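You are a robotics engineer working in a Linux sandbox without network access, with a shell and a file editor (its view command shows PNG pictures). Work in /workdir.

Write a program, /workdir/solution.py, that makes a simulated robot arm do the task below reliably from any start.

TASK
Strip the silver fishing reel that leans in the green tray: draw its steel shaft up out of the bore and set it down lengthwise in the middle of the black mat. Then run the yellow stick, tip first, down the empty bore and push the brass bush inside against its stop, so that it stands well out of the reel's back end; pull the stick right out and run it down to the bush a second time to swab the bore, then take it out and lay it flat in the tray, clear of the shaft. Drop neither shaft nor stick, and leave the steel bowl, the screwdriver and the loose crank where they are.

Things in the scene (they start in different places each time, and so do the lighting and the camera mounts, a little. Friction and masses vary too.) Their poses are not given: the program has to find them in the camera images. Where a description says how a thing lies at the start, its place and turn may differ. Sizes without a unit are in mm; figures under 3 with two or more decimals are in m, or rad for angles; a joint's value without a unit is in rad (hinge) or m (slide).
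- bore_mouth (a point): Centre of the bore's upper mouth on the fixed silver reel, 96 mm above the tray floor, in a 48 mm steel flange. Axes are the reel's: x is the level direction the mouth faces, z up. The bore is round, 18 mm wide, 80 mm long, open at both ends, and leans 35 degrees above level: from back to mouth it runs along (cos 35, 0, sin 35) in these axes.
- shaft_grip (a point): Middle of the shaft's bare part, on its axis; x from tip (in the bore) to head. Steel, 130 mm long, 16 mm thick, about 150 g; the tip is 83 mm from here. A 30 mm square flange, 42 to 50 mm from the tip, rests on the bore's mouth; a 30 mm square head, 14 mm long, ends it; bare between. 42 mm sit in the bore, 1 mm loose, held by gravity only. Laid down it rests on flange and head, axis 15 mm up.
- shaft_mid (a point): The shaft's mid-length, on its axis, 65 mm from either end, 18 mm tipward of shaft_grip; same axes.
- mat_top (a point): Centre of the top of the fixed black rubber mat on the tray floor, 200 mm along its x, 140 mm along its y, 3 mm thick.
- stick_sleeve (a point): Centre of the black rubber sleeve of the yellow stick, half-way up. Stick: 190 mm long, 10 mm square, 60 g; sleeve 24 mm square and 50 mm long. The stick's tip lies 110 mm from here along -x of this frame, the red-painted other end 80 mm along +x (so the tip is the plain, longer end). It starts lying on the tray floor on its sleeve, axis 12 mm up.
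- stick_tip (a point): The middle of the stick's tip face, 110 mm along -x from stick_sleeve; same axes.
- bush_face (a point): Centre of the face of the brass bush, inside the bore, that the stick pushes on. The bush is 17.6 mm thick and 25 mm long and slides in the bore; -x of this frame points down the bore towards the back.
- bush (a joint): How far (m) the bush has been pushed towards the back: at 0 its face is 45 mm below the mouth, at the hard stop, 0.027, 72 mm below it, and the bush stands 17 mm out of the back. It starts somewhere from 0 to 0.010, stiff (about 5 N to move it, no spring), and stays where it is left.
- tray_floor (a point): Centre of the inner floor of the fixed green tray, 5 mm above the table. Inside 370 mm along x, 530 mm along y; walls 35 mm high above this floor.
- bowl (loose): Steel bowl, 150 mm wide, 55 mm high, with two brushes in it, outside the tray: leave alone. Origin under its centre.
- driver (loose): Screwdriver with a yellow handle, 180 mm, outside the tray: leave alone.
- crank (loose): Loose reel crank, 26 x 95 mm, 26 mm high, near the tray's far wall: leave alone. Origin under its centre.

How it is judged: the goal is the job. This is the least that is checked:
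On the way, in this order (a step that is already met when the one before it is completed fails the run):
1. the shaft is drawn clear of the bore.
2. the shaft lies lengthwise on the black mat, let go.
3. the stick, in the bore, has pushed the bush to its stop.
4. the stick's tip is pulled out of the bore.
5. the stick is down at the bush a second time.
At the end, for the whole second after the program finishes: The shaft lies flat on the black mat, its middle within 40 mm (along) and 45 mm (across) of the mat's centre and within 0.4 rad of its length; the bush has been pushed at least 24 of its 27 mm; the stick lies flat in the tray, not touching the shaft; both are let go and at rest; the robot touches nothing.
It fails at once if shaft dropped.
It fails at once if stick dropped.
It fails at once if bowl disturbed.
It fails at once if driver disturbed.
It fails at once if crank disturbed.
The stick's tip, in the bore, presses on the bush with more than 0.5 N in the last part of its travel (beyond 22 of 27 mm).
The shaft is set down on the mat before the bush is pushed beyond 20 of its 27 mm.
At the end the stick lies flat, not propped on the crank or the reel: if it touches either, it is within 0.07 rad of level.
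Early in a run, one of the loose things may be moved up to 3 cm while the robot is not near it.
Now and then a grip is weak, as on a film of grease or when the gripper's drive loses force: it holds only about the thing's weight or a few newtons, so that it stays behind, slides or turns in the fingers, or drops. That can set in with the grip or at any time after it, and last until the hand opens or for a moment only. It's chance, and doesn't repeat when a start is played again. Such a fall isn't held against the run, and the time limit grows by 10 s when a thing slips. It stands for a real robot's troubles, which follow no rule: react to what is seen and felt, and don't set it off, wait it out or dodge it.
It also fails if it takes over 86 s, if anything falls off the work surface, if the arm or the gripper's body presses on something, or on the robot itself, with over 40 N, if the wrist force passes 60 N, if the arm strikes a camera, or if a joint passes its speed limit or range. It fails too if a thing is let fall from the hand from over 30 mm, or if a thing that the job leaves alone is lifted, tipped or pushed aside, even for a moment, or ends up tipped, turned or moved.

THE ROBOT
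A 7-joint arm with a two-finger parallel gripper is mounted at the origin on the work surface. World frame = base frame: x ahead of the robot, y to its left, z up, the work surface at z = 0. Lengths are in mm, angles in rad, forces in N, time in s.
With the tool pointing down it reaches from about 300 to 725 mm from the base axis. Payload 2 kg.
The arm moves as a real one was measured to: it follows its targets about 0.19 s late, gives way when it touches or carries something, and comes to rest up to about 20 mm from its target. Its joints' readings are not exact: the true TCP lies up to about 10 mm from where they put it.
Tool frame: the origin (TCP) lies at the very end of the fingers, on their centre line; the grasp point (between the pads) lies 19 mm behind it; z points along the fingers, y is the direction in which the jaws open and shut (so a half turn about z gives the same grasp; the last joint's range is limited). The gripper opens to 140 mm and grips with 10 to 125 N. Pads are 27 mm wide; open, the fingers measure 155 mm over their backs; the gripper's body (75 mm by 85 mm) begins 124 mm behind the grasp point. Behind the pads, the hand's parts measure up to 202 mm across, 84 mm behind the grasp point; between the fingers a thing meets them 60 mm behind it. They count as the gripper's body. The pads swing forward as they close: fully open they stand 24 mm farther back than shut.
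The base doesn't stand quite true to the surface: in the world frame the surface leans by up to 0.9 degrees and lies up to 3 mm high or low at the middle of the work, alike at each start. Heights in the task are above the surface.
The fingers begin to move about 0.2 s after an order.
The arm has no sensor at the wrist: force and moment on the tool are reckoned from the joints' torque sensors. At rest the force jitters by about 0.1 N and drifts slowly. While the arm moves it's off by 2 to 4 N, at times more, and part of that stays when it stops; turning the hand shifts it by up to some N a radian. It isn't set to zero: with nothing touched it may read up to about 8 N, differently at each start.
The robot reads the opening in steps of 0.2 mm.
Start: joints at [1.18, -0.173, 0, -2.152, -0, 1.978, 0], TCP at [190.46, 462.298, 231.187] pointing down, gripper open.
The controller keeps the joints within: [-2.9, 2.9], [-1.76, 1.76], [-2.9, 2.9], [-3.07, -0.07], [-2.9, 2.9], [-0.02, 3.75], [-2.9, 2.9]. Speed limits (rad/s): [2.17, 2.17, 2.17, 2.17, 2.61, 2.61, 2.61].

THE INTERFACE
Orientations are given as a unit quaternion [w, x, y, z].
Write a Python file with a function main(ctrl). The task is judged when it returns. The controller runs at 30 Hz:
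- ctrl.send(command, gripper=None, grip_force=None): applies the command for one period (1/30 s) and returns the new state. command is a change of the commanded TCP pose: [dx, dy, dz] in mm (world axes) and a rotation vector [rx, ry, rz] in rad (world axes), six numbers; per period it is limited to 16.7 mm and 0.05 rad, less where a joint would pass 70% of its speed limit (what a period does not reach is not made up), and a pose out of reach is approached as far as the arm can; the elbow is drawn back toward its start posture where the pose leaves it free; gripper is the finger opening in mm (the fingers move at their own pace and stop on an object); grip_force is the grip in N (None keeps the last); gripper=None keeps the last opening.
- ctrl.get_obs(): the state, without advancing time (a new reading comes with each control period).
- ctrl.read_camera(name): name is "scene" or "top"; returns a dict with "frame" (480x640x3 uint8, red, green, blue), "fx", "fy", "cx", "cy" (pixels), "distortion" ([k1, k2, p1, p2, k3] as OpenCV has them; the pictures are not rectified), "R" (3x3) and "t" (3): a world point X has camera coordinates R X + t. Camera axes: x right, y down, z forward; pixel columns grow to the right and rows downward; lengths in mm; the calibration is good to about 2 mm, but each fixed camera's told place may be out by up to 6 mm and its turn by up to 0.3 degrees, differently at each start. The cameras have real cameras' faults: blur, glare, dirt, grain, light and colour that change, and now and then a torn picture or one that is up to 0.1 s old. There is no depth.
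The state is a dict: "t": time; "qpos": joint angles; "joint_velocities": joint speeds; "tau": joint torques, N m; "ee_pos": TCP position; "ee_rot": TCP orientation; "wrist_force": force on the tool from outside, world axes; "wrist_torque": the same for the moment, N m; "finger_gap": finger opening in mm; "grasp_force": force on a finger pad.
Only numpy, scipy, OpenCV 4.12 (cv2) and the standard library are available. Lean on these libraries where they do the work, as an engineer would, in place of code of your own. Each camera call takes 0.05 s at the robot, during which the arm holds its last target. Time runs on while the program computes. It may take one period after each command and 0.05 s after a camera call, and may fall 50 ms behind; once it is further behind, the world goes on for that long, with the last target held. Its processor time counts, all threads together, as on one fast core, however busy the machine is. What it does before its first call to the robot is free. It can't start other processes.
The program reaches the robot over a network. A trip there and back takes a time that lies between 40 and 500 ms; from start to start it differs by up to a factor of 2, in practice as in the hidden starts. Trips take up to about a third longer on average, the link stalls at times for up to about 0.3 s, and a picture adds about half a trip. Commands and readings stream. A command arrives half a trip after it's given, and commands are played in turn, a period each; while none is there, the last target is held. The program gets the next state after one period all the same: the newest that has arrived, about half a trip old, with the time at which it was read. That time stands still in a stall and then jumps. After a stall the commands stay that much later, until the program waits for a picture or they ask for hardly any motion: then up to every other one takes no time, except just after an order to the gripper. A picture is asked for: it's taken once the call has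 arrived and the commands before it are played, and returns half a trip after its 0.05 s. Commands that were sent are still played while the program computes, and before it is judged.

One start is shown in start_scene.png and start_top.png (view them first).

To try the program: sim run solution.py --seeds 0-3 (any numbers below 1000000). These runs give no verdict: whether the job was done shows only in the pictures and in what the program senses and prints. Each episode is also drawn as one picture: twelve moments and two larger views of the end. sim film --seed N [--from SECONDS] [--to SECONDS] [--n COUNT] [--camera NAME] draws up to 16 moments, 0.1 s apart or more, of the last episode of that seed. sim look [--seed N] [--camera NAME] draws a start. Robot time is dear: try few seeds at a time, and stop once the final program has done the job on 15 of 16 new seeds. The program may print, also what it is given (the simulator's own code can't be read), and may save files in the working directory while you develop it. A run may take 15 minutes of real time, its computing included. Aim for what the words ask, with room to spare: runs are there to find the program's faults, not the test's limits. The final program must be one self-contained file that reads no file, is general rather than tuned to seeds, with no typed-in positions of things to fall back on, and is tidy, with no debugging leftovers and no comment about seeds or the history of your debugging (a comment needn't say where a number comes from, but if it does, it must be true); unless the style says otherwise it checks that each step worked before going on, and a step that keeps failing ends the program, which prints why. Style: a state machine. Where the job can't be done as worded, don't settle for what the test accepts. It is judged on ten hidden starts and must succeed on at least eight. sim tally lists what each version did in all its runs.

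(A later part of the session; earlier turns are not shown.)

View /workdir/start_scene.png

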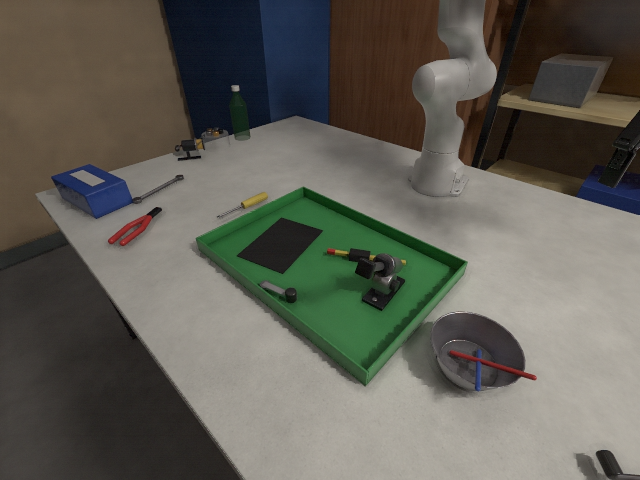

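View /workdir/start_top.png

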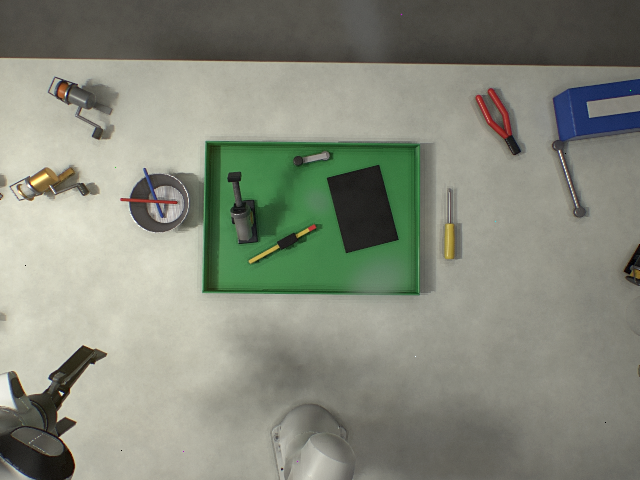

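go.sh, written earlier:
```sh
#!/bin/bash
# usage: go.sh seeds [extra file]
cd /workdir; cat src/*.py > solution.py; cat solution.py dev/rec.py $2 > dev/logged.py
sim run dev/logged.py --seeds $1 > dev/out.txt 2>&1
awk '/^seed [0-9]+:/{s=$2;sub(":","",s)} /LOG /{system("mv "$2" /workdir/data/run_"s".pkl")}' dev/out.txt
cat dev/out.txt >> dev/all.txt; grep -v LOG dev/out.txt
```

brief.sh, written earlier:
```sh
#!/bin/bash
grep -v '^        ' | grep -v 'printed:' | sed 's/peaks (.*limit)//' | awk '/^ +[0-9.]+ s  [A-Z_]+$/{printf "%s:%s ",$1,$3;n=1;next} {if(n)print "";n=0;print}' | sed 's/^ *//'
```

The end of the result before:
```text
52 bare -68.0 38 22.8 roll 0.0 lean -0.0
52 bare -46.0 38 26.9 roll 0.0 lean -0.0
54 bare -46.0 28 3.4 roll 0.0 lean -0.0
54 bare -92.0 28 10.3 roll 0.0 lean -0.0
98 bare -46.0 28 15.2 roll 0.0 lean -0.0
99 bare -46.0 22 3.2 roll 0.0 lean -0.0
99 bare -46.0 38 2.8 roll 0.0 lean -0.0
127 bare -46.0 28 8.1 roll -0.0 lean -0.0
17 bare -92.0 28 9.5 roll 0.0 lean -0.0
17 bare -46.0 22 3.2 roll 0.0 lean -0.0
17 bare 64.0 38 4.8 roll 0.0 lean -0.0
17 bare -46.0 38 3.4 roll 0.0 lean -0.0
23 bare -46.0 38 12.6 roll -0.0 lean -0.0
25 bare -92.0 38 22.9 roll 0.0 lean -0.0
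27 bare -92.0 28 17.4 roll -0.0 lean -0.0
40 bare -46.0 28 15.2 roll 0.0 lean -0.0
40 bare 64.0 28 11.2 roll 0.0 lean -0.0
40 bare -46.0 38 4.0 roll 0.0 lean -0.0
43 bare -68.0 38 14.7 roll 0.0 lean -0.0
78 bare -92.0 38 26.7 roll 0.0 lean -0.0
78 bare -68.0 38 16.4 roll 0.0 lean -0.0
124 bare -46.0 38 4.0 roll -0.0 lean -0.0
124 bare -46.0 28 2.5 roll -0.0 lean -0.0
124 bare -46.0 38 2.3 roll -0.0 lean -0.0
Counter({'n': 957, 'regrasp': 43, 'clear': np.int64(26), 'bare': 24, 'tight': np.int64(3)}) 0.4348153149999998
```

```bash
cd /workdir && cat > /tmp/e.py <<'E'
import sys;sys.path.insert(0,'dev');from ed import Ed
with Ed('d_plan.py') as e:
    e.r('"""Points spread over the gripper, for clearance checks."""','"""Points spread over the gripper and the space through which the finger ends close, for clearance checks."""')
    e.r('''    return np.r_[points[np.unique((points / 7).round(), axis=0, return_index=True)[1]], knuckles]''','''    between = grid((-13, 13), np.arange(-gap / 2, gap / 2, 4), [-3])
    return np.r_[points[np.unique((points / 7).round(), axis=0, return_index=True)[1]], knuckles, between]''')
with Ed('e_job.py') as e:
    e.r('arm.close(item.width, item.force)','arm.close(grasp.width, item.force)')
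E
python3 /tmp/e.py; cat src/*.py > solution.py; awk 'length>120' solution.py; OMP_NUM_THREADS=1 OPENBLAS_NUM_THREADS=1 python3 dev/dry4.py; dev/go.sh 2004; python3 dev/show.py 2004 18 52
```

View /workdir/pics/m.png

```text
40 bare -46.0 28 15.2 roll 0.0 lean -0.0
40 bare 64.0 28 11.2 roll 0.0 lean -0.0
40 bare -46.0 38 4.0 roll 0.0 lean -0.0
43 bare -68.0 38 14.7 roll 0.0 lean -0.0
78 bare -92.0 38 26.7 roll 0.0 lean -0.0
78 bare -68.0 38 16.4 roll 0.0 lean -0.0
17 bare -92.0 28 9.5 roll 0.0 lean -0.0
17 bare -46.0 22 3.2 roll 0.0 lean -0.0
17 bare -92.0 22 8.0 roll 0.0 lean -0.0
17 bare -46.0 38 3.4 roll 0.0 lean -0.0
98 bare -46.0 28 15.2 roll 0.0 lean -0.0
99 bare -46.0 22 3.2 roll 0.0 lean -0.0
99 bare -46.0 38 2.8 roll 0.0 lean -0.0
127 bare -46.0 28 8.1 roll -0.0 lean -0.0
52 bare -68.0 38 22.8 roll 0.0 lean -0.0
52 bare -46.0 38 26.9 roll 0.0 lean -0.0
54 bare -46.0 28 3.4 roll 0.0 lean -0.0
54 bare -92.0 28 10.3 roll 0.0 lean -0.0
23 bare -46.0 38 12.6 roll -0.0 lean -0.0
25 bare -92.0 38 22.9 roll 0.0 lean -0.0
27 bare -92.0 28 17.4 roll -0.0 lean -0.0
27 bare 64.0 22 1.9 roll -0.0 lean -0.0
27 bare -46.0 22 2.0 roll -0.0 lean -0.0
66 bare -46.0 22 2.2 roll 0.0 lean -0.0
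124 bare -46.0 38 4.0 roll -0.0 lean -0.0
124 bare -46.0 28 2.5 roll -0.0 lean -0.0
124 bare -46.0 38 2.3 roll -0.0 lean -0.0
Counter({'n': 957, 'regrasp': 46, 'bare': 27, 'clear': np.int64(26), 'tight': np.int64(6)}) 0.4659546299999997
seed 2004: ran (74.67 s, 3.28 s of it while the program computed)
  peaks (forces smoothed over 0.04 s; joint_speed as a share of its limit): {'wrist_N': 20.7, 'joint_speed': 0.7}
  printed:
      0.0 s  SURVEY
      0.8 s  GRASP_SHAFT
            fingers True sup 0.51 [-6.08 -2.25 -7.17] cpu 0.19
     10.2 s  DRAW_SHAFT
     11.9 s  LAY_SHAFT
            held True sup 0.66 moved [-3.64 -1.06 -1.3 ] [-0.    1.87 -0.29] tip [-98.87 141.88 134.32] cpu 0.09
     18.2 s  INSPECT
            stick [ -49.87 -241.88   11.92] yaw -3.04 tilt -0.006 sup 0.93 cpu 0.24
            shaft [ 8.45 83.05 17.44] yaw 0.02 tilt 0.005 cpu 0.26
     21.6 s  the shaft is 2 mm along and 1 mm across from the mat's middle, 0.01 rad askew
     21.6 s  GRASP_STICK
            fingers True sup 0.52 [-8.69 -2.8  -4.03] cpu 0.05
     28.7 s  LAY_STICK
            held True sup 0.79 moved [ 5.61 -0.98 -1.74] [-0.   -1.32 -0.26] tip [ -53.68 -159.07   96.32] cpu 0.09
     35.7 s  INSPECT
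            stick [-118.43 -114.63   11.94] yaw 1.57 tilt 0.001 sup 0.86 cpu 0.21
            shaft [ 8.7  82.82 17.13] yaw 0.01 tilt 0.009 cpu 0.16
     39.4 s  the shaft is 2 mm along and 1 mm across from the mat's middle, 0.02 rad askew
     39.4 s  GRASP_STICK
            fingers True sup 0.53 [-9.27 -2.99 -3.15] cpu 0.04
     45.4 s  CARRY_STICK
            held True sup 0.85 moved [-3.46  0.28 -4.77] [-0.    1.07  0.12] tip [30.04 -1.21 -2.74] cpu 0.09
     50.5 s  ENTER_BORE
            held True sup 0.80 moved [0.29 0.1  0.46] [0.   0.22 0.1 ] tip [15.13 -1.47  1.13] cpu 0.07
     53.1 s  PUSH_BUSH
            held True sup 0.78 moved [ 0.43 -2.47 -0.16] [ 0.   -1.02 -0.3 ] tip [-71.19  -1.27   0.25] cpu 0.07
     56.0 s  stroke 1: stop felt 71.2 mm below the mouth
     56.0 s  WITHDRAW
            held True sup 0.82 moved [-0.86  2.49  0.08] [-0.    0.88 -0.36] tip [13.07  0.53  3.1 ] cpu 0.08
     58.0 s  ENTER_BORE
     60.0 s  PUSH_BUSH
     62.3 s  stroke 2: stop felt 74.6 mm below the mouth
     62.3 s  WITHDRAW
            held True sup 0.81 moved [-0.5   2.16 -0.06] [-0.    0.84  0.36] tip [17.35  0.36  2.56] cpu 0.09
     64.5 s  LAY_STICK
            held True sup 0.85 moved [-0.23  2.65  0.44] [0.   0.92 0.02] tip [ -85.67 -114.36  122.09] cpu 0.07
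     70.2 s  INSPECT
            stick [ -37.76 -193.95   12.05] yaw -0.27 tilt 0.001 sup 0.95 cpu 0.29
            shaft [ 8.54 82.83 16.85] yaw -0.00 tilt 0.010 cpu 0.21
     72.7 s  the shaft is 2 mm along and 0 mm across from the mat's middle, 0.03 rad askew
     72.7 s  done: shaft on the mat, bush at its stop, bore swabbed, stick in the tray
    qmin [-0.42 -0.72 -0.28 -2.77 -1.37  1.95 -1.83] qmax [ 1.18  0.36  0.16 -1.85  0.35  3.15  1.37]
seed 2004 drawn, picture: /workdir/pics/film_66_2004.png
1 run
```

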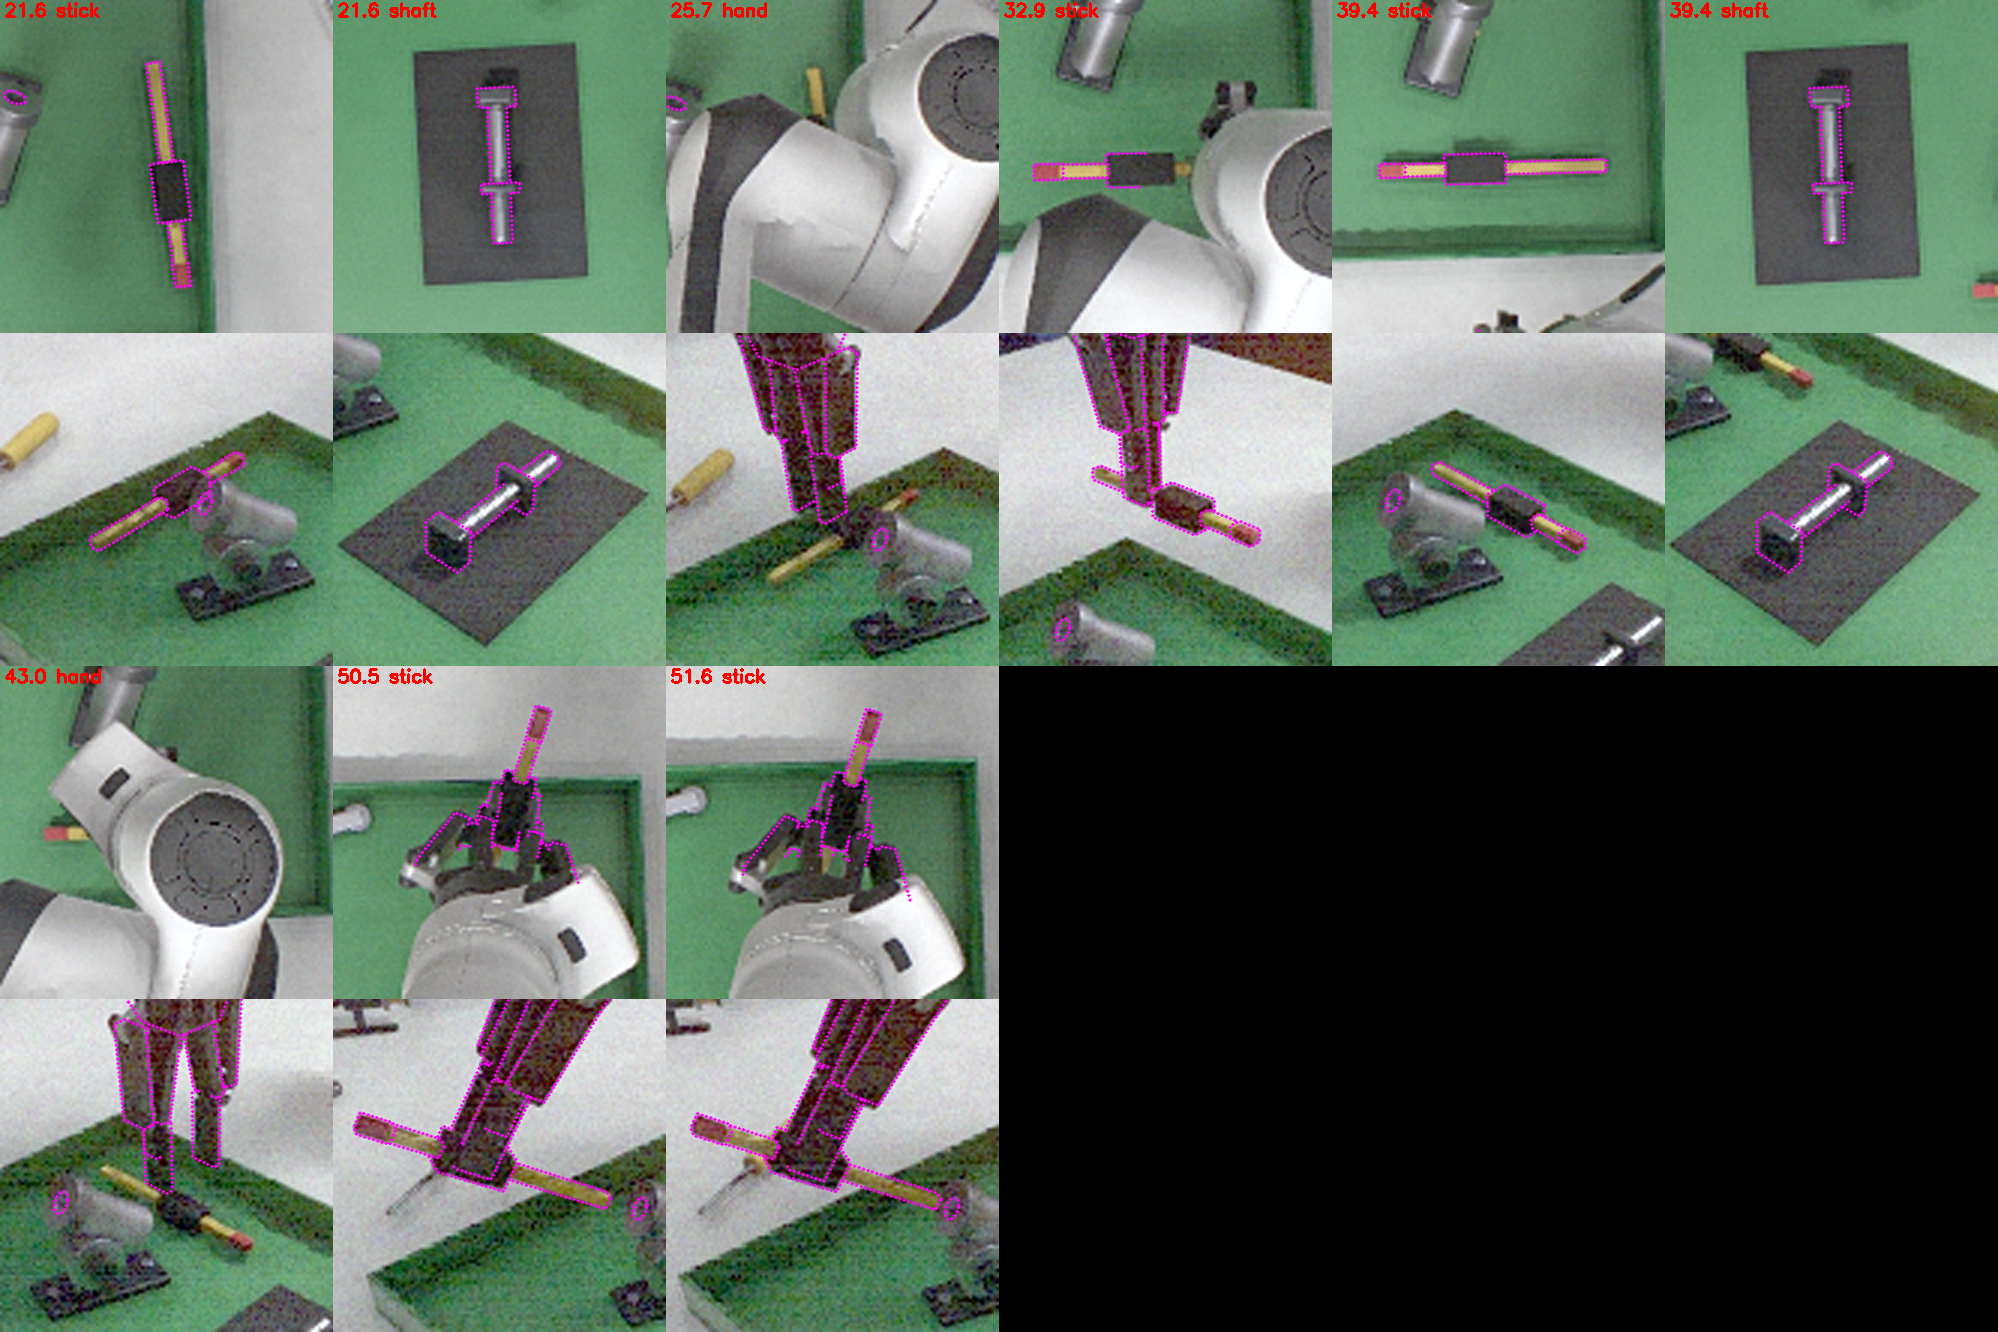

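```bash
cd /workdir && md5sum solution.py; sim run solution.py --seeds 3000-3003 2>&1 | tee data/w_a.txt | dev/brief.sh; python3 dev/ends.py 3000 3001 3002 3003
```

View /workdir/pics/e.png

```text
4437863411ccfcb112b29fc80fd70619  solution.py
seed 3000: ran (56.23 s, 3.02 s of it while the program computed)
: {'wrist_N': 18.51, 'joint_speed': 0.46}
0.0:SURVEY 0.8:GRASP_SHAFT 8.4:DRAW_SHAFT 10.2:LAY_SHAFT 
13.8 s  the shaft has moved in the fingers
17.4:INSPECT 
20.8 s  the shaft is -0 mm along and 1 mm across from the mat's middle, 0.00 rad askew
20.8:GRASP_STICK 27.2:CARRY_STICK 31.4:ENTER_BORE 34.5:PUSH_BUSH 
37.1 s  stroke 1: stop felt 69.9 mm below the mouth
37.1:WITHDRAW 39.2:ENTER_BORE 40.9:PUSH_BUSH 
43.2 s  stroke 2: stop felt 73.3 mm below the mouth
43.2:WITHDRAW 45.7:LAY_STICK 51.2:INSPECT 
54.5 s  the shaft is -0 mm along and 0 mm across from the mat's middle, 0.00 rad askew
54.5 s  done: shaft on the mat, bush at its stop, bore swabbed, stick in the tray
seed 3001: ran (56.14 s, 2.78 s of it while the program computed)
: {'wrist_N': 19.96, 'joint_speed': 0.64}
0.0:SURVEY 1.0:GRASP_SHAFT 7.8:DRAW_SHAFT 9.8:LAY_SHAFT 17.2:INSPECT 
20.0 s  the shaft is 1 mm along and 4 mm across from the mat's middle, 0.00 rad askew
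20.0:GRASP_STICK 25.4:CARRY_STICK 30.4:ENTER_BORE 33.7:PUSH_BUSH 
36.0 s  stroke 1: stop felt 73.8 mm below the mouth
36.0:WITHDRAW 38.6:ENTER_BORE 40.5:PUSH_BUSH 
42.8 s  stroke 2: stop felt 74.1 mm below the mouth
42.8:WITHDRAW 45.0:LAY_STICK 51.6:INSPECT 
54.5 s  the shaft is 1 mm along and 4 mm across from the mat's middle, 0.00 rad askew
54.5 s  done: shaft on the mat, bush at its stop, bore swabbed, stick in the tray
seed 3002: ran (58.63 s, 2.54 s of it while the program computed)
: {'wrist_N': 18.65, 'joint_speed': 0.61}
0.0:SURVEY 0.8:GRASP_SHAFT 9.4:DRAW_SHAFT 11.2:LAY_SHAFT 18.0:INSPECT 
21.4 s  the shaft is 0 mm along and 0 mm across from the mat's middle, 0.01 rad askew
21.4:GRASP_STICK 27.9:CARRY_STICK 33.0:ENTER_BORE 36.5:PUSH_BUSH 
38.7 s  stroke 1: stop felt 74.8 mm below the mouth
38.7:WITHDRAW 41.5:ENTER_BORE 43.3:PUSH_BUSH 
46.1 s  stroke 2: stop felt 72.5 mm below the mouth
46.1:WITHDRAW 48.9:LAY_STICK 54.5:INSPECT 
57.0 s  the shaft is 0 mm along and 0 mm across from the mat's middle, 0.02 rad askew
57.0 s  done: shaft on the mat, bush at its stop, bore swabbed, stick in the tray
seed 3003: ran (55.16 s, 2.7 s of it while the program computed)
: {'wrist_N': 18.39, 'joint_speed': 0.71}
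0.0:SURVEY 0.8:GRASP_SHAFT 8.2:DRAW_SHAFT 10.0:LAY_SHAFT 16.5:INSPECT 
19.3 s  the shaft is -7 mm along and -3 mm across from the mat's middle, 0.01 rad askew
19.3:GRASP_STICK 25.2:CARRY_STICK 31.4:ENTER_BORE 34.3:PUSH_BUSH 
36.6 s  stroke 1: stop felt 71.8 mm below the mouth
36.6:WITHDRAW 39.1:ENTER_BORE 40.8:PUSH_BUSH 
43.1 s  stroke 2: stop felt 71.7 mm below the mouth
43.1:WITHDRAW 45.1:LAY_STICK 50.9:INSPECT 
53.5 s  the shaft is -6 mm along and -3 mm across from the mat's middle, 0.02 rad askew
53.5 s  done: shaft on the mat, bush at its stop, bore swabbed, stick in the tray
seed 3000 drawn, picture: /workdir/pics/film_70_3000.png
seed 3001 drawn, picture: /workdir/pics/film_70_3001.png
seed 3002 drawn, picture: /workdir/pics/film_70_3002.png
seed 3003 drawn, picture: /workdir/pics/film_70_3003.png
4 run
```

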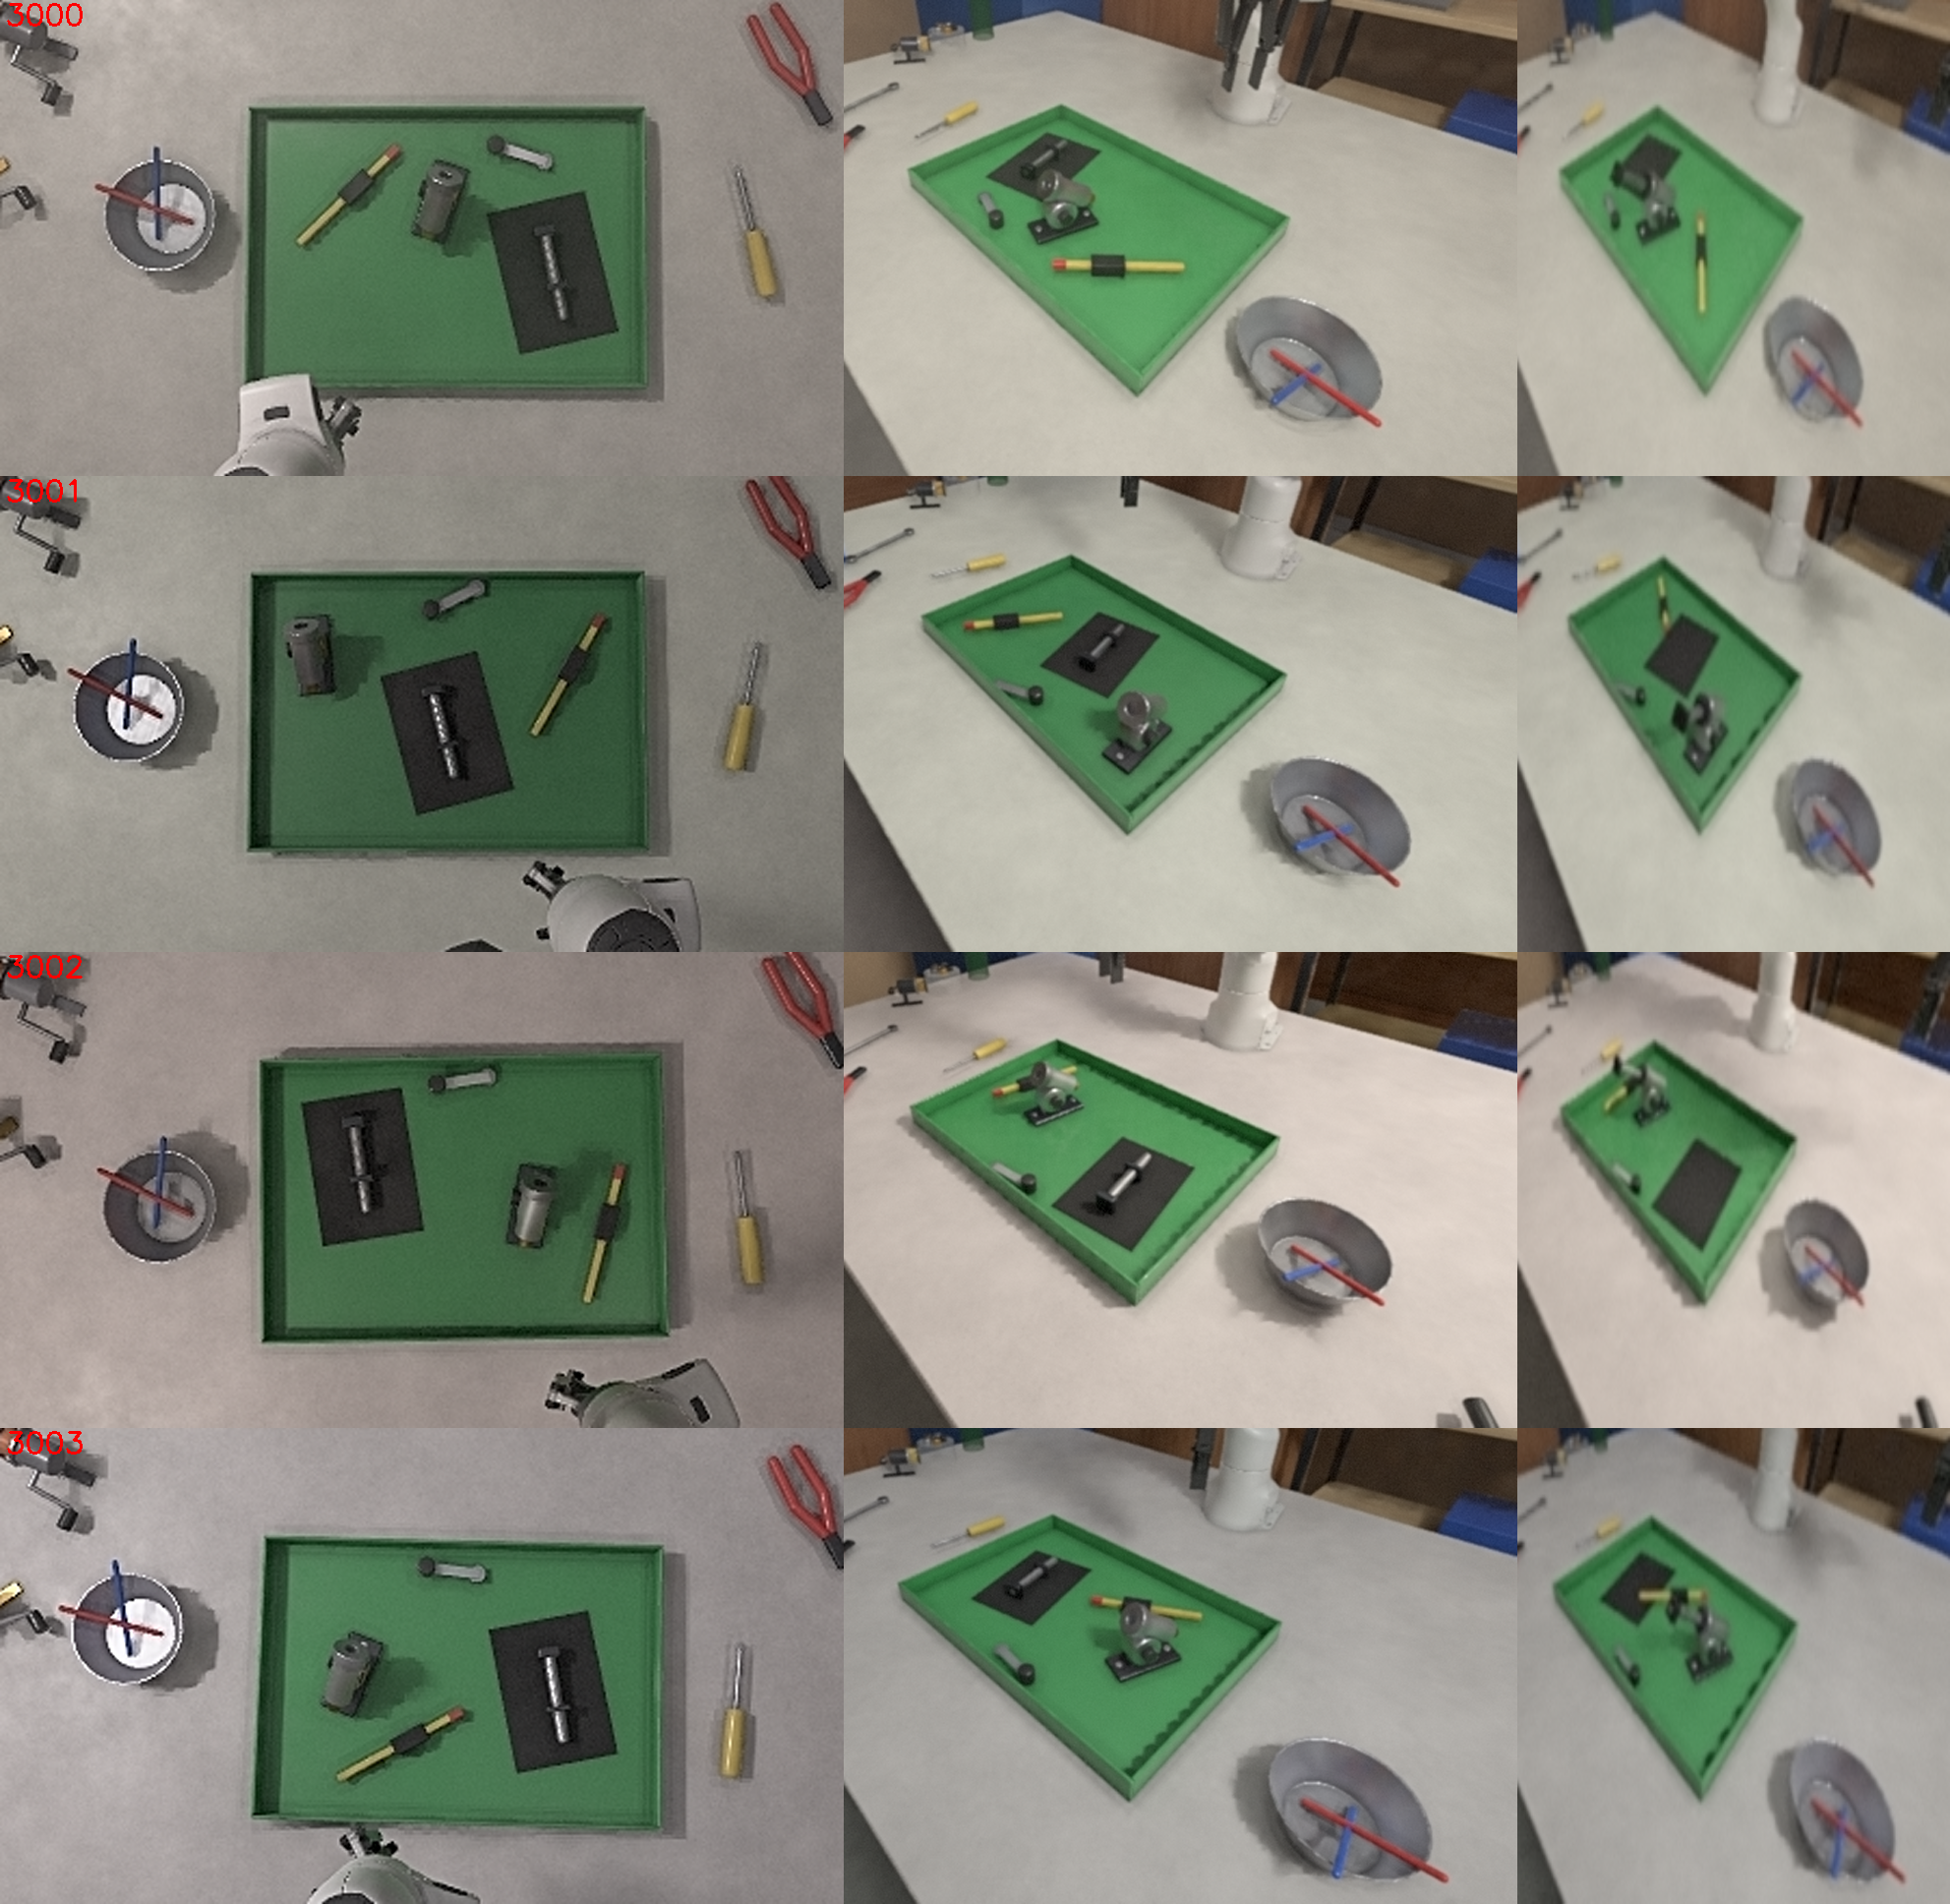

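```bash
cd /workdir && sim run solution.py --seeds 3004-3007 2>&1 | tee data/w_b.txt | dev/brief.sh; python3 dev/ends.py 3004 3005 3006 3007
```

View /workdir/pics/e.png

```text
seed 3004: ran (59.92 s, 2.89 s of it while the program computed)
: {'wrist_N': 19.18, 'joint_speed': 0.53}
0.0:SURVEY 0.8:GRASP_SHAFT 8.6:DRAW_SHAFT 10.4:LAY_SHAFT 16.4:INSPECT 
19.9 s  the shaft is 0 mm along and 6 mm across from the mat's middle, 0.01 rad askew
19.9:GRASP_STICK 26.6:CARRY_STICK 31.9:ENTER_BORE 36.2:PUSH_BUSH 
38.6 s  stroke 1: stop felt 74.9 mm below the mouth
38.6:WITHDRAW 41.4:ENTER_BORE 43.1:PUSH_BUSH 
46.0 s  stroke 2: stop felt 71.2 mm below the mouth
46.0:WITHDRAW 48.0:LAY_STICK 54.9:INSPECT 
58.2 s  the shaft is 1 mm along and 6 mm across from the mat's middle, 0.00 rad askew
58.2 s  done: shaft on the mat, bush at its stop, bore swabbed, stick in the tray
seed 3005: ran (54.51 s, 2.14 s of it while the program computed)
: {'wrist_N': 20.78, 'joint_speed': 0.61}
0.0:SURVEY 1.0:GRASP_SHAFT 7.7:DRAW_SHAFT 9.3:LAY_SHAFT 15.2:INSPECT 
18.5 s  the shaft is 0 mm along and 1 mm across from the mat's middle, 0.00 rad askew
18.5:GRASP_STICK 24.4:CARRY_STICK 29.2:ENTER_BORE 32.7:PUSH_BUSH 
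35.0 s  stroke 1: stop felt 73.2 mm below the mouth
35.0:WITHDRAW 37.2:ENTER_BORE 39.4:PUSH_BUSH 
41.9 s  stroke 2: stop felt 73.5 mm below the mouth
41.9:WITHDRAW 44.4:LAY_STICK 50.0:INSPECT 
52.9 s  the shaft is 0 mm along and 1 mm across from the mat's middle, 0.00 rad askew
52.9 s  done: shaft on the mat, bush at its stop, bore swabbed, stick in the tray
seed 3006: ran (55.52 s, 2.49 s of it while the program computed)
: {'wrist_N': 19.25, 'joint_speed': 0.7}
0.0:SURVEY 0.9:GRASP_SHAFT 7.7:DRAW_SHAFT 9.5:LAY_SHAFT 15.4:INSPECT 
18.2 s  the shaft is 1 mm along and 4 mm across from the mat's middle, 0.01 rad askew
18.2:GRASP_STICK 24.0:CARRY_STICK 30.7:ENTER_BORE 34.1:PUSH_BUSH 
36.1 s  stroke 1: stop felt 73.0 mm below the mouth
36.1:WITHDRAW 38.3:ENTER_BORE 40.3:PUSH_BUSH 
42.8 s  stroke 2: stop felt 73.7 mm below the mouth
42.8:WITHDRAW 44.9:LAY_STICK 51.1:INSPECT 
53.9 s  the shaft is 1 mm along and 4 mm across from the mat's middle, 0.01 rad askew
53.9 s  done: shaft on the mat, bush at its stop, bore swabbed, stick in the tray
seed 3007: ran (52.09 s, 2.38 s of it while the program computed)
: {'wrist_N': 21.12, 'joint_speed': 0.66}
0.0:SURVEY 1.1:GRASP_SHAFT 8.2:DRAW_SHAFT 10.0:LAY_SHAFT 16.1:INSPECT 
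18.9 s  the shaft is -3 mm along and 2 mm across from the mat's middle, 0.00 rad askew
18.9:GRASP_STICK 24.3:CARRY_STICK 28.1:ENTER_BORE 31.3:PUSH_BUSH 
33.6 s  stroke 1: stop felt 74.4 mm below the mouth
33.6:WITHDRAW 35.7:ENTER_BORE 37.5:PUSH_BUSH 
39.8 s  stroke 2: stop felt 74.5 mm below the mouth
39.8:WITHDRAW 42.0:LAY_STICK 47.6:INSPECT 
50.5 s  the shaft is -4 mm along and 2 mm across from the mat's middle, 0.00 rad askew
50.5 s  done: shaft on the mat, bush at its stop, bore swabbed, stick in the tray
seed 3004 drawn, picture: /workdir/pics/film_74_3004.png
seed 3005 drawn, picture: /workdir/pics/film_74_3005.png
seed 3006 drawn, picture: /workdir/pics/film_74_3006.png
seed 3007 drawn, picture: /workdir/pics/film_74_3007.png
4 run
```

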